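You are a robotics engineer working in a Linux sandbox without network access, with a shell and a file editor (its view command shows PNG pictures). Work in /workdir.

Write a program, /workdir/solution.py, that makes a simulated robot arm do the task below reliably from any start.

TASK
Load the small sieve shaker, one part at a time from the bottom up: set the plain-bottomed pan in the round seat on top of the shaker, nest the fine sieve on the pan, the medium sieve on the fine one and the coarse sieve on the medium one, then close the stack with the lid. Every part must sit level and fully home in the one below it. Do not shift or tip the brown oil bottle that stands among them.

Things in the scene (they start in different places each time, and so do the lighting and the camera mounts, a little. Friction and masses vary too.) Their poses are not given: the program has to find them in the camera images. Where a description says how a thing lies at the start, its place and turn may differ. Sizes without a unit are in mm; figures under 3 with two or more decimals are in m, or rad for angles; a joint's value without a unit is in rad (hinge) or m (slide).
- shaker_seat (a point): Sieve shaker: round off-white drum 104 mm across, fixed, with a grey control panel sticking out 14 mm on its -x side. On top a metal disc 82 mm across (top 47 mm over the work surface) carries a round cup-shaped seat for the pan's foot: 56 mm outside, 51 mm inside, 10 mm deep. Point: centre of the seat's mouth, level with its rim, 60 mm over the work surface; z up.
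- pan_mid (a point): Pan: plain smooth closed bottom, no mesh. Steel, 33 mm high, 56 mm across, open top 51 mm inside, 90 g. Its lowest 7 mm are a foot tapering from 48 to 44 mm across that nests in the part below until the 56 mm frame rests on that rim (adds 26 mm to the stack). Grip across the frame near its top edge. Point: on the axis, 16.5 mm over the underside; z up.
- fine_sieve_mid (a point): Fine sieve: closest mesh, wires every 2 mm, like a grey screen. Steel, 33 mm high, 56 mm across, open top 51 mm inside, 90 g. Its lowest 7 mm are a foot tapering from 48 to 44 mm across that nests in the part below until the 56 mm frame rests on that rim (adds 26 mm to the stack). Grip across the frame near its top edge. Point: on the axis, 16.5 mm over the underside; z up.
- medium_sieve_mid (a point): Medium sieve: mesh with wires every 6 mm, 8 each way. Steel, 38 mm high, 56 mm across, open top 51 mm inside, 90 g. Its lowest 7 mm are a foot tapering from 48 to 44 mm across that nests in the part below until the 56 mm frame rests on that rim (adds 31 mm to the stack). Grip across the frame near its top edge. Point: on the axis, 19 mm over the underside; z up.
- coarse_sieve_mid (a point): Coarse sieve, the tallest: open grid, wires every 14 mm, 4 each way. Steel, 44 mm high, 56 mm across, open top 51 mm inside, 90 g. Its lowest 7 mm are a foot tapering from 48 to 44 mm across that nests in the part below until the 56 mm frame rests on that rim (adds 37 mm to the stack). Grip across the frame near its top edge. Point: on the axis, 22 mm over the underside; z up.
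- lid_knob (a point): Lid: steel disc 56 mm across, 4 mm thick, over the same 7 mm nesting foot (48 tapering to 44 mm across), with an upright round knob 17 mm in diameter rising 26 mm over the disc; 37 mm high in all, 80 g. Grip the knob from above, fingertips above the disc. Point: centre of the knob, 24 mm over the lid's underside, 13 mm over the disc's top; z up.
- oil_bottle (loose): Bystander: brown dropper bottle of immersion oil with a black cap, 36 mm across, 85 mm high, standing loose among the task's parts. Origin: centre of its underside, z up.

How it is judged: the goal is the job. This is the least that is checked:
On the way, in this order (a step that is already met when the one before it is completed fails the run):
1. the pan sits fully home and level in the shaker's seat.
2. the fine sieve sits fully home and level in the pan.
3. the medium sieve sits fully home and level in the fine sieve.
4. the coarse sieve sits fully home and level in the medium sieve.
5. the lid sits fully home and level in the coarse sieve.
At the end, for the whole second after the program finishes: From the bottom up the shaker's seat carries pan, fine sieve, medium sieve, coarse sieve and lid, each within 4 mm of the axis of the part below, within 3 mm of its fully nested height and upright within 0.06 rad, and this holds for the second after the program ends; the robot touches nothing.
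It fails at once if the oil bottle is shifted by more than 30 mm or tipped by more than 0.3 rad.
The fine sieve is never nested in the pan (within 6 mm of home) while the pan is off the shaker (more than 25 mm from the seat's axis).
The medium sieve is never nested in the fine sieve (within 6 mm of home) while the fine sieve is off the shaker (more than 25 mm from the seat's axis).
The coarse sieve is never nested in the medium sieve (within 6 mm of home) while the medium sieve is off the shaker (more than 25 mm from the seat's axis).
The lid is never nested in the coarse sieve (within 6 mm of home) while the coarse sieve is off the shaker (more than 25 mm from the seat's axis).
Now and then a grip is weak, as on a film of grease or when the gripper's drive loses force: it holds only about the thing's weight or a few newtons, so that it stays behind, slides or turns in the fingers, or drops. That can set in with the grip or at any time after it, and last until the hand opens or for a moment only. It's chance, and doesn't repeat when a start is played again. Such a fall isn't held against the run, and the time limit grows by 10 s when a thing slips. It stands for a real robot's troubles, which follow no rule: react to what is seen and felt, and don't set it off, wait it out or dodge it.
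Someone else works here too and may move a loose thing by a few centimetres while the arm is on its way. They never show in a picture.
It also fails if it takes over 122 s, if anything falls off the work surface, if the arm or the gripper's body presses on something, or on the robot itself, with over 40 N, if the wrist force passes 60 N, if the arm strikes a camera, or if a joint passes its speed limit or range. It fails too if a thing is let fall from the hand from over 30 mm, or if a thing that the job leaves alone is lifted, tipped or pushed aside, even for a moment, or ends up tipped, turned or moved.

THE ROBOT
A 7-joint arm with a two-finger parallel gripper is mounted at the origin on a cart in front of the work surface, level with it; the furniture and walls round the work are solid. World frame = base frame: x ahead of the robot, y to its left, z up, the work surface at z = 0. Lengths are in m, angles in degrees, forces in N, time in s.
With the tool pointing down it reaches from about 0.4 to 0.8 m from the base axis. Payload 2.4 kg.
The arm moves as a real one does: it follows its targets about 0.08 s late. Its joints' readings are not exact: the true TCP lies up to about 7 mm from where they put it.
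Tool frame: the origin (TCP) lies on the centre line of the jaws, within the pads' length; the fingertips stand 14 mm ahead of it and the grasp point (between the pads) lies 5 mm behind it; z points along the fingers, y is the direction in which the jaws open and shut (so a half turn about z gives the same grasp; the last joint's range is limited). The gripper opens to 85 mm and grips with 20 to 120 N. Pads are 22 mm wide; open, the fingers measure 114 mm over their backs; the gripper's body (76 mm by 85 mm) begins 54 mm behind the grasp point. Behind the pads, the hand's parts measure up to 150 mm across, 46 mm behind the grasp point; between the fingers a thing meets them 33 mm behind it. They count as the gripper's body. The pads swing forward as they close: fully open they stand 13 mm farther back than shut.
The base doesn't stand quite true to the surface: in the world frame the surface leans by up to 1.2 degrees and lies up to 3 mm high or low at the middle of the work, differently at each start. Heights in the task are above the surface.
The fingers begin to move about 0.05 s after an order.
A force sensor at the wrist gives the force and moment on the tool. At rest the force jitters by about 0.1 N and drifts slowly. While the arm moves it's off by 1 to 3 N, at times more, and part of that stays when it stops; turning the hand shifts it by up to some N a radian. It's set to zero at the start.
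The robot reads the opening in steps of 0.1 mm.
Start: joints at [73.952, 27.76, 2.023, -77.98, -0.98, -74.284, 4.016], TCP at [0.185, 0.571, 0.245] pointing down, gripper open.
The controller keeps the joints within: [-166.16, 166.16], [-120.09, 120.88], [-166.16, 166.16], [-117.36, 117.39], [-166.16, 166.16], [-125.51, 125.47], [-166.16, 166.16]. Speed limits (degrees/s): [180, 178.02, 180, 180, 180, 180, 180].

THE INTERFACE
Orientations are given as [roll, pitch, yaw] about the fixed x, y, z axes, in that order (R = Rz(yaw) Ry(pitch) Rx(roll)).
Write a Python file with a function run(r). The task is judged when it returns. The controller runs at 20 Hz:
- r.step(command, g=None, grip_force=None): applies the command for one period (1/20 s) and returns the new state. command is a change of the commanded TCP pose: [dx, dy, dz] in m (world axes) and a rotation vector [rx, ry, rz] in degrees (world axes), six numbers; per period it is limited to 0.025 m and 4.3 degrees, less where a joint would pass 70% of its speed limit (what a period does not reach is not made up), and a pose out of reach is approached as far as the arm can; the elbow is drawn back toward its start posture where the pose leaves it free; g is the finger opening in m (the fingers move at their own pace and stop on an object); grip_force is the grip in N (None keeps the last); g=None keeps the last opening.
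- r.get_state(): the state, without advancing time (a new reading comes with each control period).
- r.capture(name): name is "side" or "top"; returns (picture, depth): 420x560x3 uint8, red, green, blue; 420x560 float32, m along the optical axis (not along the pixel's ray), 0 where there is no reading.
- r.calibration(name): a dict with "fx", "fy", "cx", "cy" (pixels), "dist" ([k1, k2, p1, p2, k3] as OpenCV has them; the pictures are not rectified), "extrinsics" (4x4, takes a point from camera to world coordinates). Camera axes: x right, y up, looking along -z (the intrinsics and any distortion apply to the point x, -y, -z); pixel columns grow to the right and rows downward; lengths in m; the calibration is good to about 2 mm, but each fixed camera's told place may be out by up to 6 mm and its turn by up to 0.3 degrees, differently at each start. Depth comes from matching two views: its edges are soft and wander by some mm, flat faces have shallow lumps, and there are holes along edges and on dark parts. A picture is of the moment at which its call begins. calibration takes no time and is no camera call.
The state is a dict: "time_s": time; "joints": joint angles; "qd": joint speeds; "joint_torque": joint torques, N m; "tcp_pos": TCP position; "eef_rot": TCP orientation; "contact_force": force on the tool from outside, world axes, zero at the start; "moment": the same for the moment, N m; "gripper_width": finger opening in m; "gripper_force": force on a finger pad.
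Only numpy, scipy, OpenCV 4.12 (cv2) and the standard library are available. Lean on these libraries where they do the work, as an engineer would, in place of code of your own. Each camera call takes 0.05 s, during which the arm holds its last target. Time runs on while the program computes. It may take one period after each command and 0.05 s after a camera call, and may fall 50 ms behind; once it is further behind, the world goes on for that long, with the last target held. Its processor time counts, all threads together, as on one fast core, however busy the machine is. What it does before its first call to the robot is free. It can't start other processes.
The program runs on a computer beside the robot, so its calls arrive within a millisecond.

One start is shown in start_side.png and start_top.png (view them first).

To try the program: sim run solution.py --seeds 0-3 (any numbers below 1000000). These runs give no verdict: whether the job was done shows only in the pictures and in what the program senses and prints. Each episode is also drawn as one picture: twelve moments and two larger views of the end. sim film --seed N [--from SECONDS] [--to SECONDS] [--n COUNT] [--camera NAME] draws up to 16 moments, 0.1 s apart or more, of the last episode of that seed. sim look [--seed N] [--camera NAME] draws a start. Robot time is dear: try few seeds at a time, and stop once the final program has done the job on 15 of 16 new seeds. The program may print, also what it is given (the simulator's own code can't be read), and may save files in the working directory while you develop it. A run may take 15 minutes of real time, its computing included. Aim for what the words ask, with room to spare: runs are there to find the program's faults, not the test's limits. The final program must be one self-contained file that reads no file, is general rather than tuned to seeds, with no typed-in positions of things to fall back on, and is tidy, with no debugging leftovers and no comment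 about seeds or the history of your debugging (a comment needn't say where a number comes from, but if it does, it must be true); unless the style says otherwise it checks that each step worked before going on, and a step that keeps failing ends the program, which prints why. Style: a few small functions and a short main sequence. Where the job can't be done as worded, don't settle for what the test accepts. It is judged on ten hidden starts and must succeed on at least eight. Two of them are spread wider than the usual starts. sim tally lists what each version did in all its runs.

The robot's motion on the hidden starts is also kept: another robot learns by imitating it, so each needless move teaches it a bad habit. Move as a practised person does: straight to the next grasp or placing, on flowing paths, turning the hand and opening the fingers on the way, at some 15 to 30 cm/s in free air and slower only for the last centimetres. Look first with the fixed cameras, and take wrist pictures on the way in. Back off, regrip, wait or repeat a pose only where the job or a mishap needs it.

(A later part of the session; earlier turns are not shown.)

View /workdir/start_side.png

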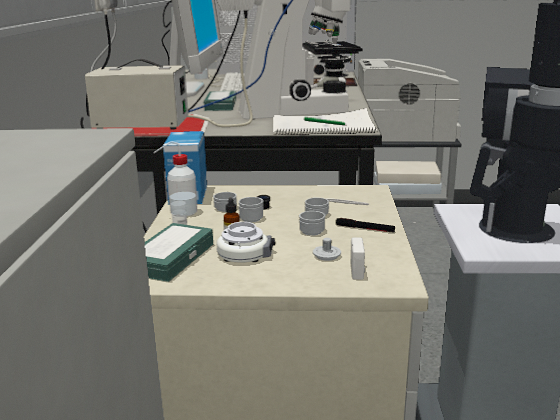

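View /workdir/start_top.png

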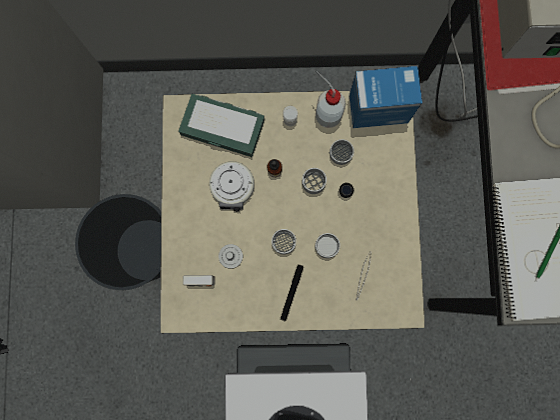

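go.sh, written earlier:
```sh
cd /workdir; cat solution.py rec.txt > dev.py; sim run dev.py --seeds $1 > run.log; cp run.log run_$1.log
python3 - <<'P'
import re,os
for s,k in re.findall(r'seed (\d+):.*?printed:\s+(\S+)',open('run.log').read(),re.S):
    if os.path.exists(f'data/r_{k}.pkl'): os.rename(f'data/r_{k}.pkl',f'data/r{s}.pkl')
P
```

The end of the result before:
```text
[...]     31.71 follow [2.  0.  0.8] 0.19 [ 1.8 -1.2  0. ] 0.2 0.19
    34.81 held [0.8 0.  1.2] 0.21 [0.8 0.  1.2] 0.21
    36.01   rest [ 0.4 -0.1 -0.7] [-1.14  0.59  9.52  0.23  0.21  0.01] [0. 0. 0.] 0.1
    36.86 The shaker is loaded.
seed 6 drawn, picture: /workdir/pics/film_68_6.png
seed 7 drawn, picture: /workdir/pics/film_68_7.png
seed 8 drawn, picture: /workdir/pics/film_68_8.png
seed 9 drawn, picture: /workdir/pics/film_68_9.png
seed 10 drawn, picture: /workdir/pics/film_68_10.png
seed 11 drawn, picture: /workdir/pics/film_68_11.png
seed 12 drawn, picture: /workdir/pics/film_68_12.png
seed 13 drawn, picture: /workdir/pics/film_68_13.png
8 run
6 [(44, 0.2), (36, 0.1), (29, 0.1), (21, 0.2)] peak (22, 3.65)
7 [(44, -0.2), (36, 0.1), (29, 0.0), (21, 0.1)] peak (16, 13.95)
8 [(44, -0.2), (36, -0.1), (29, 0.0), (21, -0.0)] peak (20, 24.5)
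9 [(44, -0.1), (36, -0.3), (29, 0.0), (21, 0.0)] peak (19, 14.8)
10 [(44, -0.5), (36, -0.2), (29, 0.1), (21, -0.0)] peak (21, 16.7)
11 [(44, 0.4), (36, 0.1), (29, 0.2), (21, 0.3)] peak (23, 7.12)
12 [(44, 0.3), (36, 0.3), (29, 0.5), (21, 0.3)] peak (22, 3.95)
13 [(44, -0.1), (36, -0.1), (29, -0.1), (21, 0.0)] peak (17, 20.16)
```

```bash
cd /workdir; python3 - <<'E'
s=open('solution.py').read()
def rep(a,b):
    global s
    assert a in s,a
    s=s.replace(a,b)
def sub(a,b,new):
    global s
    i=s.index(a);j=s.index(b,i);s=s[:i]+new+s[j:]
rep("elif here > .17:","elif here > max(there - .02, .11):")
rep("def free_yaw(self, name, tcp, opening):","def free_yaw(self, name, tcp, opening, wish=0):")
rep("The smallest yaw that","The yaw nearest to the wish that")
rep("5e-5 * abs(yaw))","5e-5 * abs(yaw - wish))")
sub("    moved = scene.where[name] + GRIP","def pick",'''    seen, yaw = scene.where[name] + GRIP[name], arm.path[-1][3]
    if norm(seen - goal) > .008:
        new_yaw = scene.free_yaw(name, seen, OPENING[name], wish=yaw)
        if abs(new_yaw - yaw) < 35:
            arm.move([seen + .045 * Z], SLOW, new_yaw)
        else:  # a wide turn is made above the neighbours
            head_for_part()


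''')
rep("yaws = np.linspace(start[3], start[3] if yaw is None else yaw, len(points))","yaws = np.linspace(start[3] if yaw is None else yaw, start[3], len(points))[::-1]")
open('solution.py','w').write(s)
open('inj.txt','w').write('''
_tick, _done = Arm.tick, {}
def tick(self, pose):
    n = self.held
    if n and n not in _done:
        base = self.tcp() - GRIP[n]; a = norm((base - self.scene.where[n]) * LEVEL); b = norm((base - self.scene.mouth) * LEVEL)
        if {"pan": True, "fine sieve": b < .003 and base[2] < self.scene.mouth[2] + .02}.get(n, a > .04 and a > .7 * b):
            _done[n] = 8; print("INJECT", n, base)
    keep = self.opening
    if n and _done.get(n, 0) > 0:
        _done[n] -= 1; self.opening = WIDTH[n] + .002
    try: _tick(self, pose)
    finally: self.opening = keep
Arm.tick = tick
''')
E
sed -i 's/cat solution.py rec.txt/cat solution.py $2 rec.txt/' go.sh; bash go.sh 14-17 inj.txt;  grep -v "sight" run.log | cut -c1-210
```

```text
seed 14: ran (52.16 s, 0.11 s of it while the program computed)
  peaks (forces smoothed over 0.04 s; joint_speed as a share of its limit): {'wrist_N': 30.05, 'joint_speed': 0.27}
  printed:
    0.315451
    3.65 follow [ 0.4  0.  -0. ] 0.33 [-0.4  1.6  0. ] 0.33 0.32
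    5.05 grip pan 0.054495999999999996 0 [-0.  -0.1  0.1]
    5.05 INJECT pan [ 0.5243 -0.131   0.0001]
    5.60 pan: it slipped from the fingers
    7.85 moved pan [ 0.     -0.0012  0.    ] 0.32147497
    9.25 follow [-0.8  0.  -0.4] 0.33 [-0.8  1.2  0. ] 0.33 0.32
    10.65 grip pan 0.054599999999999996 0 [ 0.5  0.4 -0.8]
    12.95 held [-0.   0.   0.8] 0.25 [-0.   0.   0.8] 0.25
    14.00   rest [ 0.4  0.4 -0.1] [-0.39  0.09  5.9  -0.06  0.13 -0.  ] [0. 0. 0.] 0.0
    16.35 follow [-0.   0.  -0.4] 0.21 [-0.4  1.6  0. ] 0.21 0.22
    17.75 grip fine sieve 0.054495999999999996 0 [ 0.6  0.5 -0.7]
    19.55 held [-1.2  0.   1.2] 0.22 [-1.2  0.   1.2] 0.22
    19.60 INJECT fine sieve [0.6134 0.2157 0.1057]
    20.10   rest [1.2 0.2 9.2] [-0.76 -0.02 15.05  0.02  0.3  -0.01] [0. 0. 0.] 0
    20.55   rest [3.3 0.1 9.3] [-2.14  0.26  5.15  0.05  0.46  0.02] [ 0.  0. -0.] 0
    21.00   rest [ 6.1 -0.3 10.1] [-4.38 -0.25  8.38 -0.11  0.85 -0.02] [-1.5  0.   0. ] 0
    21.45   rest [ 7.7 -0.  10.5] [-3.39 -1.36  8.04 -0.33  0.71 -0.  ] [-0.8 -0.7  0. ] 0
    21.90   rest [10.5  0.4 11.2] [-2.26 -0.81  7.89 -0.17  0.43 -0.03] [-0.5 -0.5  0. ] 0
    22.35   rest [13.3  1.1 11.8] [-0.06 -0.54  6.07 -0.16  0.03  0.  ] [ 0.  -0.7  0. ] 0
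    22.40 fine sieve: it keeps landing on the rim
    24.65 on stack? [-1.6  0.  -0.4] 0.21534243
    27.50 grip fine sieve 0.054495999999999996 0 [ 0.1 -0.6 -0.8]
    28.05 held [-0.8  0.  -0.4] 0.22 [-0.8  0.  -0.4] 0.22
    29.00   rest [-0.1 -0.6  1.2] [-1.73 -0.01  9.22  0.09  0.35  0.  ] [0. 0. 0.] 0
    30.60 follow [-0.4  0.   2. ] 0.29 [ 0.  -4.2  0. ] 0.29 0.29
    32.00 grip medium sieve 0.054495999999999996 0 [ 0.1 -0.5 -0.8]
    32.95 INJECT medium sieve [0.5533 0.1986 0.1417]
    33.25 held [-3.2  0.  -2. ] -0.0 [-11.2   0.   10. ] 0.12
    33.55 medium sieve: it slipped from the fingers
    35.95 on stack? [8.  0.  5.2] 0.11353136
    39.15 grip medium sieve 0.0 0 [-0.4 -0.  -1.7]
    39.15 medium sieve: the fingers closed to 0 mm
    41.75 on stack? [8.  0.  5.2] 0.11249939
    44.95 grip medium sieve 0.0 0 [-0.4 -0.1 -1.9]
    44.95 medium sieve: the fingers closed to 0 mm
    47.50 on stack? [8.  0.  5.2] 0.11023577
    50.70 grip medium sieve 0.0 0 [-0.5 -0.1 -1.9]
    50.70 medium sieve: the fingers closed to 0 mm
    50.70 Stopped: the medium sieve could not be stacked in four tries
seed 15: ran (40.65 s, 0.05 s of it while the program computed)
  peaks (forces smoothed over 0.04 s; joint_speed as a share of its limit): {'wrist_N': 19.29, 'joint_speed': 0.24}
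  printed:
    0.326899
    2.90 follow [-0.8  0.  -0.8] 0.31 [-1.2  1.8  0. ] 0.31 0.3
    4.35 grip pan 0.054495999999999996 0 [0.4 0.3 0.7]
    4.35 INJECT pan [0.5837 0.171  0.0007]
    4.90 pan: it slipped from the fingers
    7.25 moved pan [ 0.0008 -0.0024  0.    ] 0.42203596
    8.80 follow [-1.2  0.  -0.8] 0.31 [-0.8  1.2  0. ] 0.32 0.3
    10.20 grip pan 0.054495999999999996 0 [ 0.2 -0.2 -0.9]
    11.90 held [-1.2  0.   3.2] 0.31 [-1.2  0.   3.2] 0.31
    13.00   rest [-0.1  1.1 -0.6] [-1.6   1.85  9.44  0.43  0.29  0.02] [0.  1.3 0. ] 0
    14.85 follow [-1.2  0.  -0.8] 0.28 [-1.2  2.6  0. ] 0.28 0.27
    16.25 grip fine sieve 0.054495999999999996 0 [ 0.1 -0.3 -0.9]
    17.75 held [1.6 0.  2.4] 0.29 [1.6 0.  2.4] 0.29
    17.90 INJECT fine sieve [0.6641 0.0115 0.1023]
    18.40   rest [ 0.3 -0.3  6.9] [-0.38  0.02 14.17  0.15  0.21  0.  ] [0. 0. 0.] 0
    19.05   rest [ 2.7 -2.5  7.3] [-3.66  1.5  14.03  0.37  0.63  0.  ] [-0.8  0.6  0. ] 0.4
    19.65   rest [ 1.5 -4.5  8.4] [-0.52  2.76  5.69  0.6   0.08  0.01] [0.  1.7 0. ] 0.1
    20.20   rest [ 1.3 -6.5  9.7] [-1.08  1.04  5.52  0.17  0.22  0.01] [0.  0.1 0. ] 0
    20.70   rest [ 1.8 -6.3  9.7] [-1.48  1.76  6.32  0.3   0.21 -0.02] [-0.6  0.   0. ] 0
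    21.35   rest [ 0.4 -4.6  8.9] [-0.66  3.13  6.7   0.62  0.11 -0.04] [0.  1.2 0. ] 0.7
    21.40 fine sieve: it keeps landing on the rim
    24.05 on stack? [-0.4  0.   0.4] 0.18527439
    27.35 grip fine sieve 0.054495999999999996 0 [-0.2  0.5 -1.1]
    27.90 held [ 0.4  0.  -1.2] 0.3 [ 0.4  0.  -1.2] 0.3
    28.90   rest [-0.3  0.5  0.9] [-0.94  0.55  8.65  0.18  0.24  0.  ] [0. 0. 0.] 0
    30.85 follow [-0.  0. -2.] 0.28 [0.  3.8 0. ] 0.29 0.25
    32.25 grip medium sieve 0.054599999999999996 20 [-0.7  0.3 -1.2]
    32.60 medium sieve: it slipped from the fingers
    33.50 follow [-2.8  0.   1.2] 0.28 [-2.6 -2.2  0. ] 0.28 0.23
    34.90 grip medium sieve 0.054599999999999996 20 [-0.3  0.4 -1.1]
    35.95 INJECT medium sieve [0.5446 0.1058 0.1302]
    36.50 medium sieve: it slipped from the fingers
    39.30 on stack? [-6.4  0.   2.4] 0.045457505
    39.30 Stopped: the medium sieve stands neither on the work surface nor on the stack
seed 16: ran (59.93 s, 0.13 s of it while the program computed)
  peaks (forces smoothed over 0.04 s; joint_speed as a share of its limit): {'wrist_N': 28.0, 'joint_speed': 0.35}; upsets: ['pan was moved 20 mm at 2.8 s']
  printed:
    0.329980
    3.90 follow [2.  0.  2.4] 0.07 [18.4 -1.8  0. ] 0.33 0.1
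    3.90 moved (side)
    5.55 grip pan 0.054495999999999996 10 [0.4 0.1 0.1]
    5.55 INJECT pan [ 0.6224 -0.1651  0.0001]
    6.10 pan: it slipped from the fingers
    8.40 moved pan [ 0.0012 -0.0042  0.    ] 0.38724852
    10.05 follow [-0.4  0.  -0.4] 0.34 [-0.4  1.2  0. ] 0.34 0.1
    11.45 grip pan 0.054599999999999996 10 [ 0.1  0.2 -0.6]
    12.90 held [0.8 0.  0.4] 0.28 [0.8 0.  0.4] 0.28
    14.10   rest [ 0.   0.6 -0.9] [-1.91  1.52 20.73  0.47  0.35  0.01] [0.  0.4 0. ] 0.4
    15.60 follow [-1.2  0.   1.6] 0.24 [-1.2 -3.4  0. ] 0.24 0.25
    17.00 grip fine sieve 0.054703999999999996 30 [-0.5  0.3 -0.8]
    18.15 held [1.2 0.  2.8] 0.29 [1.2 0.  2.8] 0.29
    18.25 INJECT fine sieve [ 0.4706 -0.0921  0.1046]
    18.75   rest [0.3 0.4 7.8] [-3.35  1.61 26.5   0.21  0.55 -0.01] [0. 0. 0.] 0
    19.35   rest [-2.4  3.   8.2] [-3.46  1.43 17.49  0.27  0.65 -0.04] [0. 0. 0.] 0.1
    19.90   rest [0.2 1.  8.5] [-2.93  1.4  10.61  0.26  0.47 -0.  ] [0. 0. 0.] 0.2
    20.50   rest [-3.   0.3  8.4] [-2.96  1.86 20.78  0.33  0.54 -0.  ] [0. 0. 0.] 0
    21.85   rest [-5.8  3.  -2.4] [-1.32  1.07  7.15  0.01  0.18 -0.  ] [-0.2  0.   0. ] 1.2
    23.65 follow [-1.2  0.   1.2] 0.34 [-0.8 -3.   0. ] 0.34 0.3
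    25.05 grip medium sieve 0.054703999999999996 0 [ 0.1  0.4 -0.6]
    26.05 INJECT medium sieve [0.5081 0.0116 0.1372]
    26.55 held [-2.4  0.   1.6] 0.05 [-19.6   0.   10. ] 0.13
    26.60 medium sieve: it slipped from the fingers
    28.60 moved medium sieve [-0.0478 -0.1112  0.    ] 0.5409917
    30.40 follow [-0.8  0.   0.4] 0.32 [-0.8 -1.6  0. ] 0.33 0.06
    31.80 grip medium sieve 0.054703999999999996 70 [-0.3  0.7 -1.2]
    33.50 held [0.8 0.  2. ] 0.36 [0.8 0.  2. ] 0.36
    34.65   rest [ 0.9  0.8 -0.5] [ 0.26  1.66 12.11  0.22  0.17  0.  ] [0. 0. 0.] 0.3
    37.00 follow [-0.4  0.  -0. ] 0.32 [-0.4  0.   0. ] 0.32 0.29
    38.40 grip coarse sieve 0.054599999999999996 -10 [ 0.5  0.7 -1.1]
    39.70 INJECT coarse sieve [ 0.5794 -0.0986  0.1789]
    40.20 held [1.2 0.  2. ] 0.02 [-18.4   0.    4. ] 0.12
    40.25 coarse sieve: it slipped from the fingers
    42.30 moved coarse sieve [ 0.0298 -0.0321  0.    ] 0.57847255
    44.80 follow [-1.2  0.  -0. ] 0.3 [-1.2  0.4  0. ] 0.3 -0.02
    45.80 coarse sieve: a finger landed on something
    48.65 moved coarse sieve [0.0012 0.     0.    ] 0.5791137
    51.15 follow [-1.2  0.  -0.4] 0.3 [-1.2  0.8  0. ] 0.3 -0.02
    52.15 coarse sieve: a finger landed on something
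    55.00 moved coarse sieve [0.0012 0.     0.    ] 0.5869319
    57.50 follow [-1.2  0.  -0. ] 0.3 [-1.2  0.4  0. ] 0.31 -0.02
    58.50 coarse sieve: a finger landed on something
    58.50 Stopped: the coarse sieve could not be stacked in four tries
seed 17: ran (78.65 s, 0.1 s of it while the program computed)
  peaks (forces smoothed over 0.04 s; joint_speed as a share of its limit): {'wrist_N': 22.47, 'joint_speed': 0.51}
  printed:
    0.342908
    2.80 follow [-0.   0.  -0.4] 0.33 [0.  0.8 0. ] 0.33 0.32
    4.20 grip pan 0.054495999999999996 0 [0.4 0.3 1.1]
    4.20 INJECT pan [0.423  0.0612 0.0011]
    4.75 pan: it slipped from the fingers
    6.85 moved pan [ 0.     -0.0004  0.    ] 0.4286889
    8.20 follow [-0.4  0.  -0.8] 0.33 [0.  1.6 0. ] 0.33 0.32
    9.60 grip pan 0.054495999999999996 0 [ 0.  -0.5 -1. ]
    10.95 held [0.8 0.  0.8] 0.29 [0.8 0.  0.8] 0.29
    12.10   rest [-0.1 -0.5 -1.2] [-2.76  0.58 16.53  0.25  0.52 -0.  ] [0. 0. 0.] 0
    13.75 follow [-0.8  0.  -0.8] 0.33 [-0.8  1.6  0. ] 0.33 0.31
    15.15 grip fine sieve 0.054495999999999996 0 [ 0.  -0.4 -0.9]
    16.45 held [-0.   0.  -0.4] 0.28 [-0.   0.  -0.4] 0.28
    16.50 INJECT fine sieve [0.5626 0.0851 0.1053]
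    17.00   rest [0.3 0.1 8.7] [-1.02  0.4  18.52  0.19  0.33 -0.  ] [0. 0. 0.] 0
    17.50   rest [ 1.4 -1.6  8.8] [-5.18  1.75 10.42  0.32  0.92 -0.02] [-1.9  0.8  0. ] 0
    18.00   rest [-0.6 -2.3  8.8] [-2.09  0.76  9.97  0.19  0.36  0.  ] [0. 0. 0.] 0
    18.55   rest [-1.5 -3.2  9.2] [-1.29  1.74  5.36  0.32  0.21 -0.02] [-0.3  0.9  0. ] 0.1
    19.15   rest [-3.3 -3.1  9.7] [ 0.59  1.11  6.26  0.19 -0.05 -0.01] [0. 0. 0.] 0.4
    19.70   rest [-2.3 -2.7  9.6] [-3.54  0.96 13.08  0.06  0.65 -0.03] [-0.1  0.5  0. ] 0.3
    19.75 fine sieve: it keeps landing on the rim
    22.00 on stack? [-0.8  0.  -1.6] 0.24332249
    24.85 grip fine sieve 0.054495999999999996 0 [ 0.4  1.  -0.6]
    25.40 held [-0.4  0.  -1.6] 0.26 [-0.4  0.  -1.6] 0.26
    26.35   rest [0.1 0.  1.8] [-1.43 -0.04 10.3   0.29  0.28  0.02] [0. 0. 0.] 0.4
    28.60 follow [0.4 0.  2.4] 0.23 [ 0.8 -6.8  0. ] 0.24 0.21
    30.00 grip medium sieve 0.054495999999999996 -40 [ 0.2 -0.2 -1. ]
    31.15 INJECT medium sieve [ 0.5422 -0.1025  0.125 ]
    31.70 medium sieve: it slipped from the fingers
    34.05 moved medium sieve [0.0044 0.2112 0.    ] 0.48358834
    36.00 follow [ 0.4  0.  -0. ] 0.19 [0.4 0.  0. ] 0.19 0.01
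    37.40 grip medium sieve 0.054495999999999996 10 [ 0.8  0.4 -0.7]
    37.75 medium sieve: it slipped from the fingers
    39.45 follow [-3.2  0.   0.8] 0.19 [-3.4 -2.2  0. ] 0.19 0.02
    40.85 grip medium sieve 0.054495999999999996 -50 [ 0.7  0.1 -1. ]
    41.20 medium sieve: it slipped from the fingers
    42.85 follow [-2.4  0.   0.4] 0.19 [-2.6 -0.8  0. ] 0.19 0.03
    44.25 grip medium sieve 0.054495999999999996 10 [ 0.2  0.2 -1. ]
    45.50 held [-0.8  0.   1.2] 0.27 [-0.8  0.   1.2] 0.27
    46.70   rest [ 0.7  0.2 -1.8] [-0.62  0.54  7.69  0.05  0.17  0.01] [0. 0. 0.] 0
    48.75 follow [0.4 0.  2.4] 0.24 [ 0.8 -6.4  0. ] 0.24 0.24
    50.15 grip coarse sieve 0.054495999999999996 0 [ 0.8  0.1 -0.7]
    51.25 INJECT coarse sieve [ 0.5017 -0.061   0.1509]
    51.80 coarse sieve: it slipped from the fingers
    54.20 moved coarse sieve [0.0682 0.1468 0.    ] 0.49089438
    56.75 follow [-0.   0.  -0.4] 0.17 [0.  1.2 0. ] 0.18 -0.01
    58.15 grip coarse sieve 0.054599999999999996 20 [ 0.5  0.7 -0.7]
    59.50 held [0.4 0.  0.8] 0.35 [0.4 0.  0.8] 0.35
    60.65   rest [ 0.4  0.2 -1.2] [-0.76  0.27  7.41  0.04  0.1  -0.01] [0. 0. 0.] 0
    62.70 follow [-0.8  0.  -0. ] 0.2 [-0.8  0.4  0. ] 0.2 0.18
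    64.15 grip lid 0.015496 -40 [ 0.3  0.3 -1.3]
    65.35 INJECT lid [0.6276 0.041  0.2088]
    65.70 held [2.8 0.  2. ] 0.1 [6.  0.  7.6] 0.13
    65.95 lid: it slipped from the fingers
    68.35 moved lid [ 0.0313 -0.0451  0.    ] 0.25033137
    71.20 follow [-0.  0. -0.] 0.2 [0. 0. 0.] 0.2 0.03
    72.65 grip lid 0.015496 -60 [ 0.6  0.1 -1.4]
    74.35 held [-0.4  0.   0.4] 0.22 [-0.4  0.   0.4] 0.22
    75.10   rest [ 0.9 -0.   4.8] [-0.51 -0.3   6.28 -0.18 -0.04 -0.01] [0. 0. 0.] 0.1
    76.35   rest [-1.9  2.5 -1.6] [-0.32 -0.21  7.62  0.1   0.08  0.01] [0. 0. 0.] 0
    77.20 The shaker is loaded.
seed 14 drawn, picture: /workdir/pics/film_72_14.png
seed 15 drawn, picture: /workdir/pics/film_72_15.png
seed 16 drawn, picture: /workdir/pics/film_72_16.png
seed 17 drawn, picture: /workdir/pics/film_72_17.png
4 run
```

```bash
cd /workdir; python3 - <<'E'
import pickle,numpy as np,cv2
ims=[]
for sd,t in [(14,35.9),(15,39.3),(16,42.3),(17,34)]:
    d=pickle.load(open(f'data/r{sd}.pkl','rb'));col=[]
    for c in 'top','side':
        k,a,s=min((e for e in d['log'] if e[0]==c),key=lambda e:abs(e[2]['time_s']-t-(1 if c=='side' else 0)))
        col.append(cv2.resize((a[0][115:315,170:370] if k=='side' else a[0][60:370,130:440])[...,::-1],(490,490),interpolation=cv2.INTER_CUBIC))
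    ims.append(np.vstack(col))
cv2.imwrite('a.png',np.hstack(ims))
E
python3 tr.py 15 32.2 32.9 | cut -c1-90;python3 tr.py 15 17.8 18.5 | cut -c1-90;python3 tr.py 16 45.3 46 | cut -c1-90
```

View /workdir/a.png

```text
32.20 [462.6 171.3  25.1] 20 [ 0.1  0.1 15.8] [0.23 0.04 0.  ] 0 54.6 38.1
32.25 [462.7 171.2  25.2] 20 [0.9 0.  4.3] [ 0.13 -0.06 -0.02] 0 54.6 36.9
32.30 [462.5 171.2  25.2] 20 [ 0.7 -0.2  2.3] [ 0.07 -0.05 -0.01] 0 54.6 36.7
32.35 [462.  171.   25.6] 20 [ 0.7 -0.2 -1.4] [ 0.01 -0.01 -0.02] 0 54.6 37.0
32.40 [460.9 170.6  28. ] 20 [ 0.5 -0.4 -2. ] [0.   0.02 0.01] 0 54.7 30.6
32.45 [460.6 170.3  33.2] 20 [ 0.4 -0.8 -1.6] [0.   0.02 0.01] 0 55.3 4.5
32.50 [460.9 170.3  41.2] 20 [ 1.1 -1.1 -0.2] [-0.06 -0.01 -0.02] 0 55.3 1.8
32.55 [461.2 170.2  51.5] 20 [ 0.6  0.3 -0.1] [ 0.01 -0.   -0.01] 0 54.0 0.0
32.60 [461.4 170.1  63.8] 20 [ 0.3 -0.4  0.2] [ 0.02  0.01 -0.  ] 0 46.5 0.0
32.65 [461.8 170.1  77. ] 20 [-0.2 -0.5  0.6] [ 0.02  0.01 -0.04] 85 38.8 0.0
32.70 [462.5 170.2  89.6] 20 [ 0.2 -0.6  0.8] [-0.01 -0.    0.  ] 85 44.6 0.0
32.75 [463.1 170.3 100.1] 20 [ 0.6 -0.5  0.9] [ 0.01 -0.   -0.01] 85 52.0 0.0
32.80 [463.4 170.3 108.1] 20 [ 0.1 -0.2  1.7] [ 0.01  0.01 -0.02] 85 59.3 0.0
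32.85 [463.5 170.3 113.4] 20 [ 0.4 -0.4  1.4] [ 0.02  0.   -0.01] 85 66.5 0.0
32.90 [463.4 170.2 116.2] 20 [ 0.3 -0.2  1.1] [ 0.01  0.02 -0.  ] 85 73.4 0.0
17.80 [664.1  10.8 127.4] 0 [ 0.2 -0.6 -0.7] [ 0.01  0.04 -0.04] 0 54.5 37.0
17.85 [664.4  10.9 124.6] 0 [ 0.1 -0.6 -0.2] [ 0.02 -0.   -0.02] 0 54.5 37.0
17.90 [664.6  11.  120.9] 0 [ 0.4 -0.4 -0.1] [ 0.   -0.02 -0.04] 0 54.5 37.0
17.95 [664.1  11.3 116.6] 0 [ 0.4 -0.3 -0.3] [ 0.    0.   -0.02] 58 54.5 37.0
18.00 [663.4  11.4 112.7] 0 [ 0.1 -0.5  0.4] [ 0.02  0.   -0.02] 58 57.8 0.0
18.05 [662.9  11.4 109.9] 0 [ 0.1 -0.4  0.2] [-0.    0.01 -0.03] 58 58.0 0.0
18.10 [662.6  11.3 108.3] 0 [ 0.2 -0.6 -0.1] [ 0.01  0.   -0.02] 58 58.0 0.0
18.15 [662.5  11.3 107.5] 0 [ 0.2 -0.7  0.1] [ 0.03  0.01 -0.01] 58 58.0 0.0
18.20 [662.8  11.3 107.1] 0 [ 0.3 -0.7  0.2] [ 0.03 -0.01 -0.02] 58 58.0 0.0
18.25 [663.   11.4 106.6] 0 [ 0.4 -0.8  0.2] [ 0.01  0.01 -0.01] 58 58.0 0.0
18.30 [663.1  11.5 105.8] 0 [ 0.4 -0.5  0.3] [ 0.01 -0.01 -0.03] 58 58.0 0.0
18.35 [663.   11.5 104.8] 0 [ 0.3 -0.6  0.3] [ 0.01 -0.   -0.01] 0 58.0 0.0
18.40 [663.3  11.4 104.5] 0 [-0.2 -0.5 14.3] [ 0.15  0.21 -0.02] 0 54.3 34.7
18.45 [663.3  11.4 104.4] 0 [-2.5  0.4 21.5] [ 0.28  0.5  -0.02] 0 54.3 35.3
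18.50 [663.3  11.4 104.5] 0 [-2.1  0.6 16.5] [ 0.31  0.44 -0.02] 0 54.3 35.0
45.30 [ 709.  -122.5   52.4] -60 [-0.8  0.8  0. ] [ 0.06  0.02 -0.04] 85 85.0 0.0
45.35 [ 709.  -122.6   50.2] -60 [-0.9  1.3 -0.2] [ 0.07  0.04 -0.05] 85 85.0 0.0
45.40 [ 709.  -122.6   48.7] -60 [-0.7  1.3 -0.2] [ 0.09  0.04 -0.03] 85 85.0 0.0
45.45 [ 709.1 -122.7   47.7] -60 [-0.8  1.5  0.3] [ 0.08  0.05 -0.04] 85 85.0 0.0
45.50 [ 709.3 -122.7   46.9] -60 [-0.9  1.3  0.3] [ 0.07  0.05 -0.04] 85 85.0 0.0
45.55 [ 709.5 -122.7   45.9] -60 [-1.   1.3  0.5] [ 0.09  0.04 -0.01] 85 85.0 0.0
45.60 [ 709.5 -122.7   44.7] -60 [-0.8  1.5  0.2] [ 0.07  0.03 -0.04] 85 85.0 0.0
45.65 [ 709.4 -122.7   43.2] -60 [-0.8  1.6 -0.3] [ 0.1   0.05 -0.05] 85 85.0 0.0
45.70 [ 709.3 -122.7   41.7] -60 [-0.8  1.8  0.1] [ 0.07  0.01 -0.04] 85 85.0 0.0
45.75 [ 709.4 -122.8   40.4] -60 [-2.3  2.4  7.7] [-0.09 -0.04 -0.05] 85 85.0 0.0
45.80 [ 709.5 -122.9   40. ] -60 [-0.7  1.6  3.9] [-0.03 -0.06 -0.03] 85 85.0 0.0
45.85 [ 708.3 -122.5   42.1] -60 [-0.9  1.5  0.3] [ 0.07  0.04 -0.04] 85 85.0 0.0
45.90 [ 708.1 -122.4   45. ] -60 [-1.2  1.4  0.4] [ 0.08  0.04 -0.03] 85 85.0 0.0
45.95 [ 708.6 -122.6   46.5] -60 [-0.7  1.3  0.1] [ 0.07  0.02 -0.05] 85 85.0 0.0
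46.00 [ 708.8 -122.6   46.6] -60 [-0.7  1.2 -0.1] [ 0.06  0.03 -0.03] 85 85.0 0.0
```

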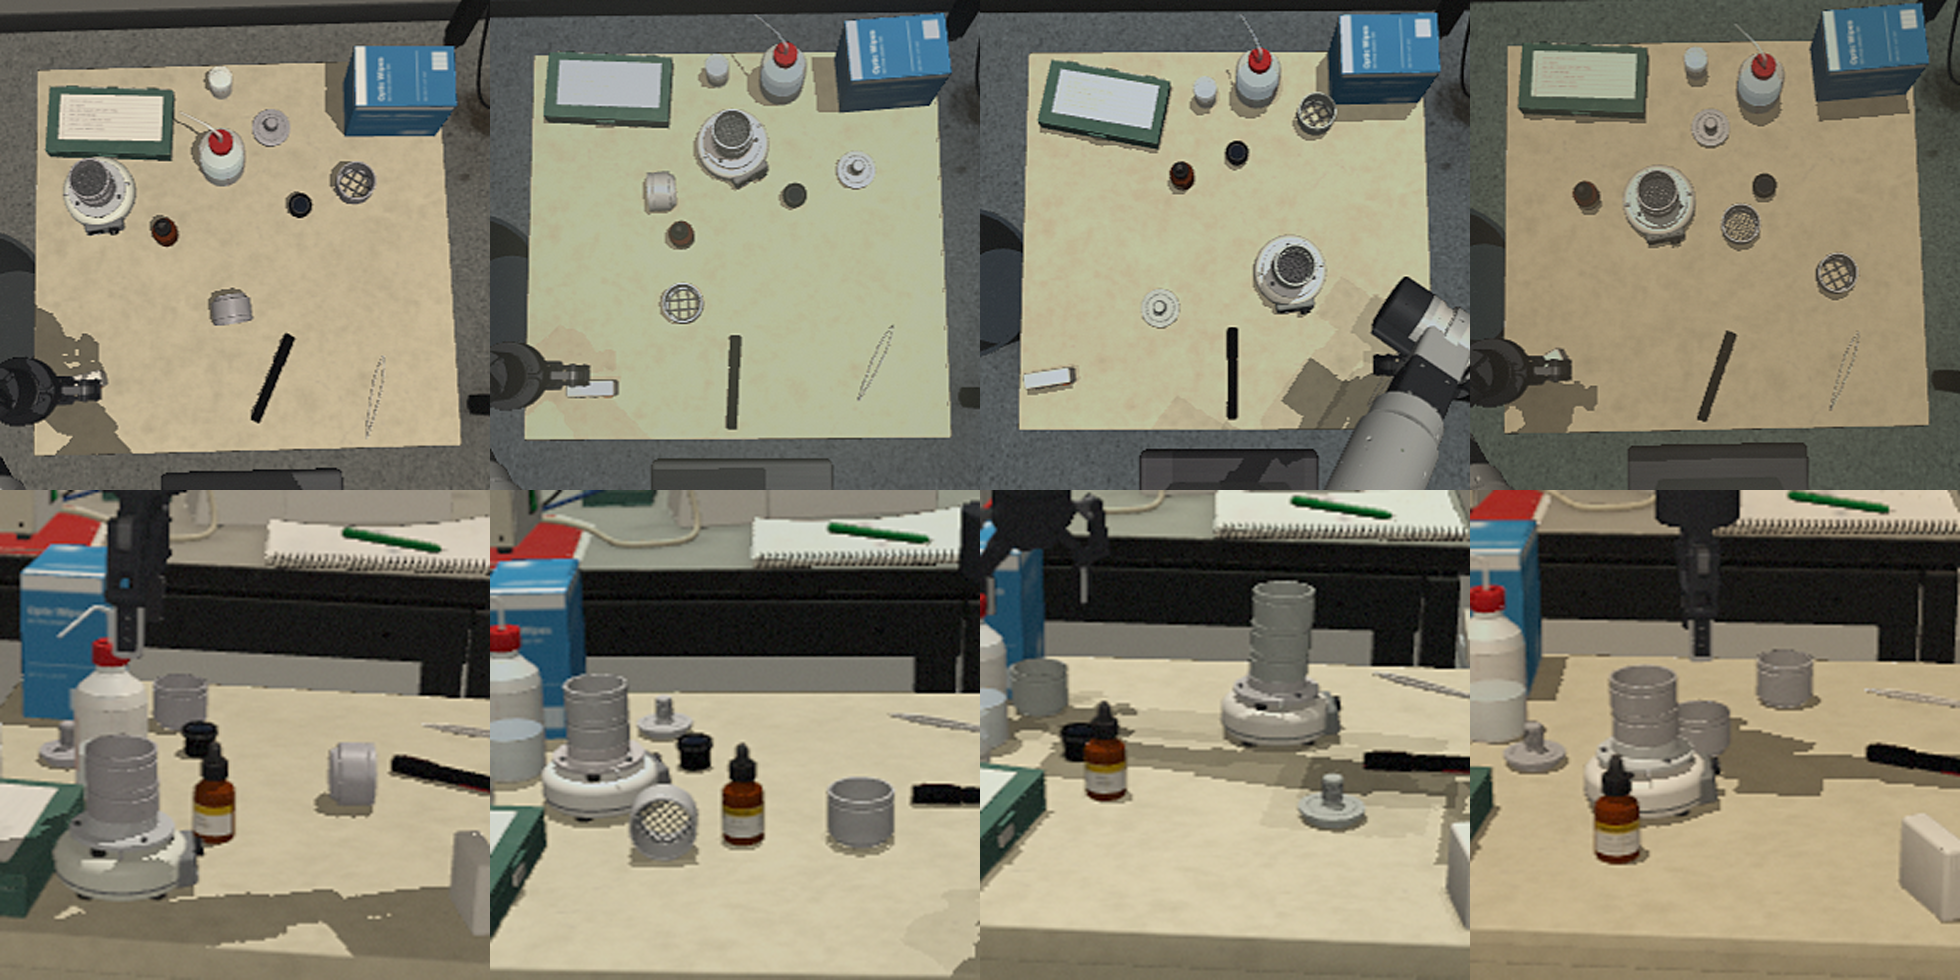

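```bash
cd /workdir; cat > p11.py <<'E'
from p7 import *
ims=[];im2=[]
for sd in range(24):
    d=pickle.load(open(f'data/s{sd}.pkl','rb'));a=Scene(R(d));t=a.top
    c0=a.middle+[-.3,-.3,.13];v=t.plan_view(c0,.002,300);red=cv2.GaussianBlur(np.exp(v[...,0])-np.exp(v[...,1]),(0,0),4);p=c0+.002*np.r_[np.unravel_index(red.argmax(),red.shape),0]
    P=a.cloud[norm((a.cloud-p)[...,:2],axis=2)<.03];print(sd,p*1000,red.max(),P[:,2].max()*1000,min(norm((q-p)[:2]) for q in a.where.values())*1000//1,norm((a.mouth-p)[:2])*1000//1)
    ims.append((np.exp(t.plan_view(p+[-.08,-.08,.02],.0007,230))-15).clip(0,255))
    z,x=np.mgrid[.2:.04:230j,.08:-.08:230j];im=cv2.remap(d['side'][0][0],a.side.project(p*LEVEL+np.dstack([x,0*x,z])),None,2)
    for h in (100,150,175): im[int((200-h)/.7),::5]=(255,255,0)
    im2.append(im)
cv2.imwrite('a.png',np.vstack([np.hstack(m[i:i+8]) for i in(0,8,16) for m in(ims,im2)]).astype(np.uint8)[...,::-1])
E
python3 p11.py
```

View /workdir/a.png

```text
0 [730.  -80.4 130. ] 73.937256 142.29887419597128 165.0 210.0
1 [737.6 -74.7 130. ] 74.134476 145.17130341241682 150.0 423.0
2 [765.5 -33.8 130. ] 78.69514 136.37028731005725 91.0 190.0
3 [755.9 -88.2 130. ] 75.85114 139.5306689794217 221.0 109.0
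4 [662.7  28.8 130. ] 85.651825 144.20159511875684 97.0 205.0
5 [730.1 -88.7 130. ] 85.902916 145.0726739296519 192.0 244.0
6 [728.4 -76.4 130. ] 60.652798 143.86842344895237 147.0 150.0
7 [753.3 -93.4 130. ] 70.37636 143.28819473404732 136.0 310.0
8 [761.5 -92.7 130. ] 90.70498 135.16436834067056 197.0 147.0
9 [733.  -78.4 130. ] 80.1367 142.88420627323933 101.0 275.0
10 [713.5 -83.6 130. ] 79.69975 142.45335071469887 181.0 290.0
11 [715.  -83.1 130. ] 73.96505 142.09431321345573 143.0 283.0
12 [751.6 -93.5 130. ] 81.12756 143.52651986592375 177.0 271.0
13 [755.9 -61.3 130. ] 62.819504 143.13535801715923 88.0 257.0
14 [654.   34.7 130. ] 82.28291 148.0907718605389 89.0 186.0
15 [761.3 -63.7 130. ] 76.07066 136.5272330591237 168.0 123.0
16 [752.1 -50.3 130. ] 81.610825 141.57924555116733 92.0 284.0
17 [726.6 -63.9 130. ] 61.79935 148.19799792211347 89.0 220.0
18 [745.7 -58.5 130. ] 75.106186 143.92822637606824 147.0 187.0
19 [754.3 -87.3 130. ] 75.21763 139.81922652230463 134.0 204.0
20 [760.5 -88.5 130. ] 69.470345 139.7406727100915 127.0 246.0
21 [747.7 -80.7 130. ] 64.36041 138.15565752390944 93.0 166.0
22 [ 642.8 -233.5  130. ] 90.28682 151.1343014749814 102.0 468.0
23 [750.2 -87.8 130. ] 69.87465 140.04824844911332 126.0 120.0
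```

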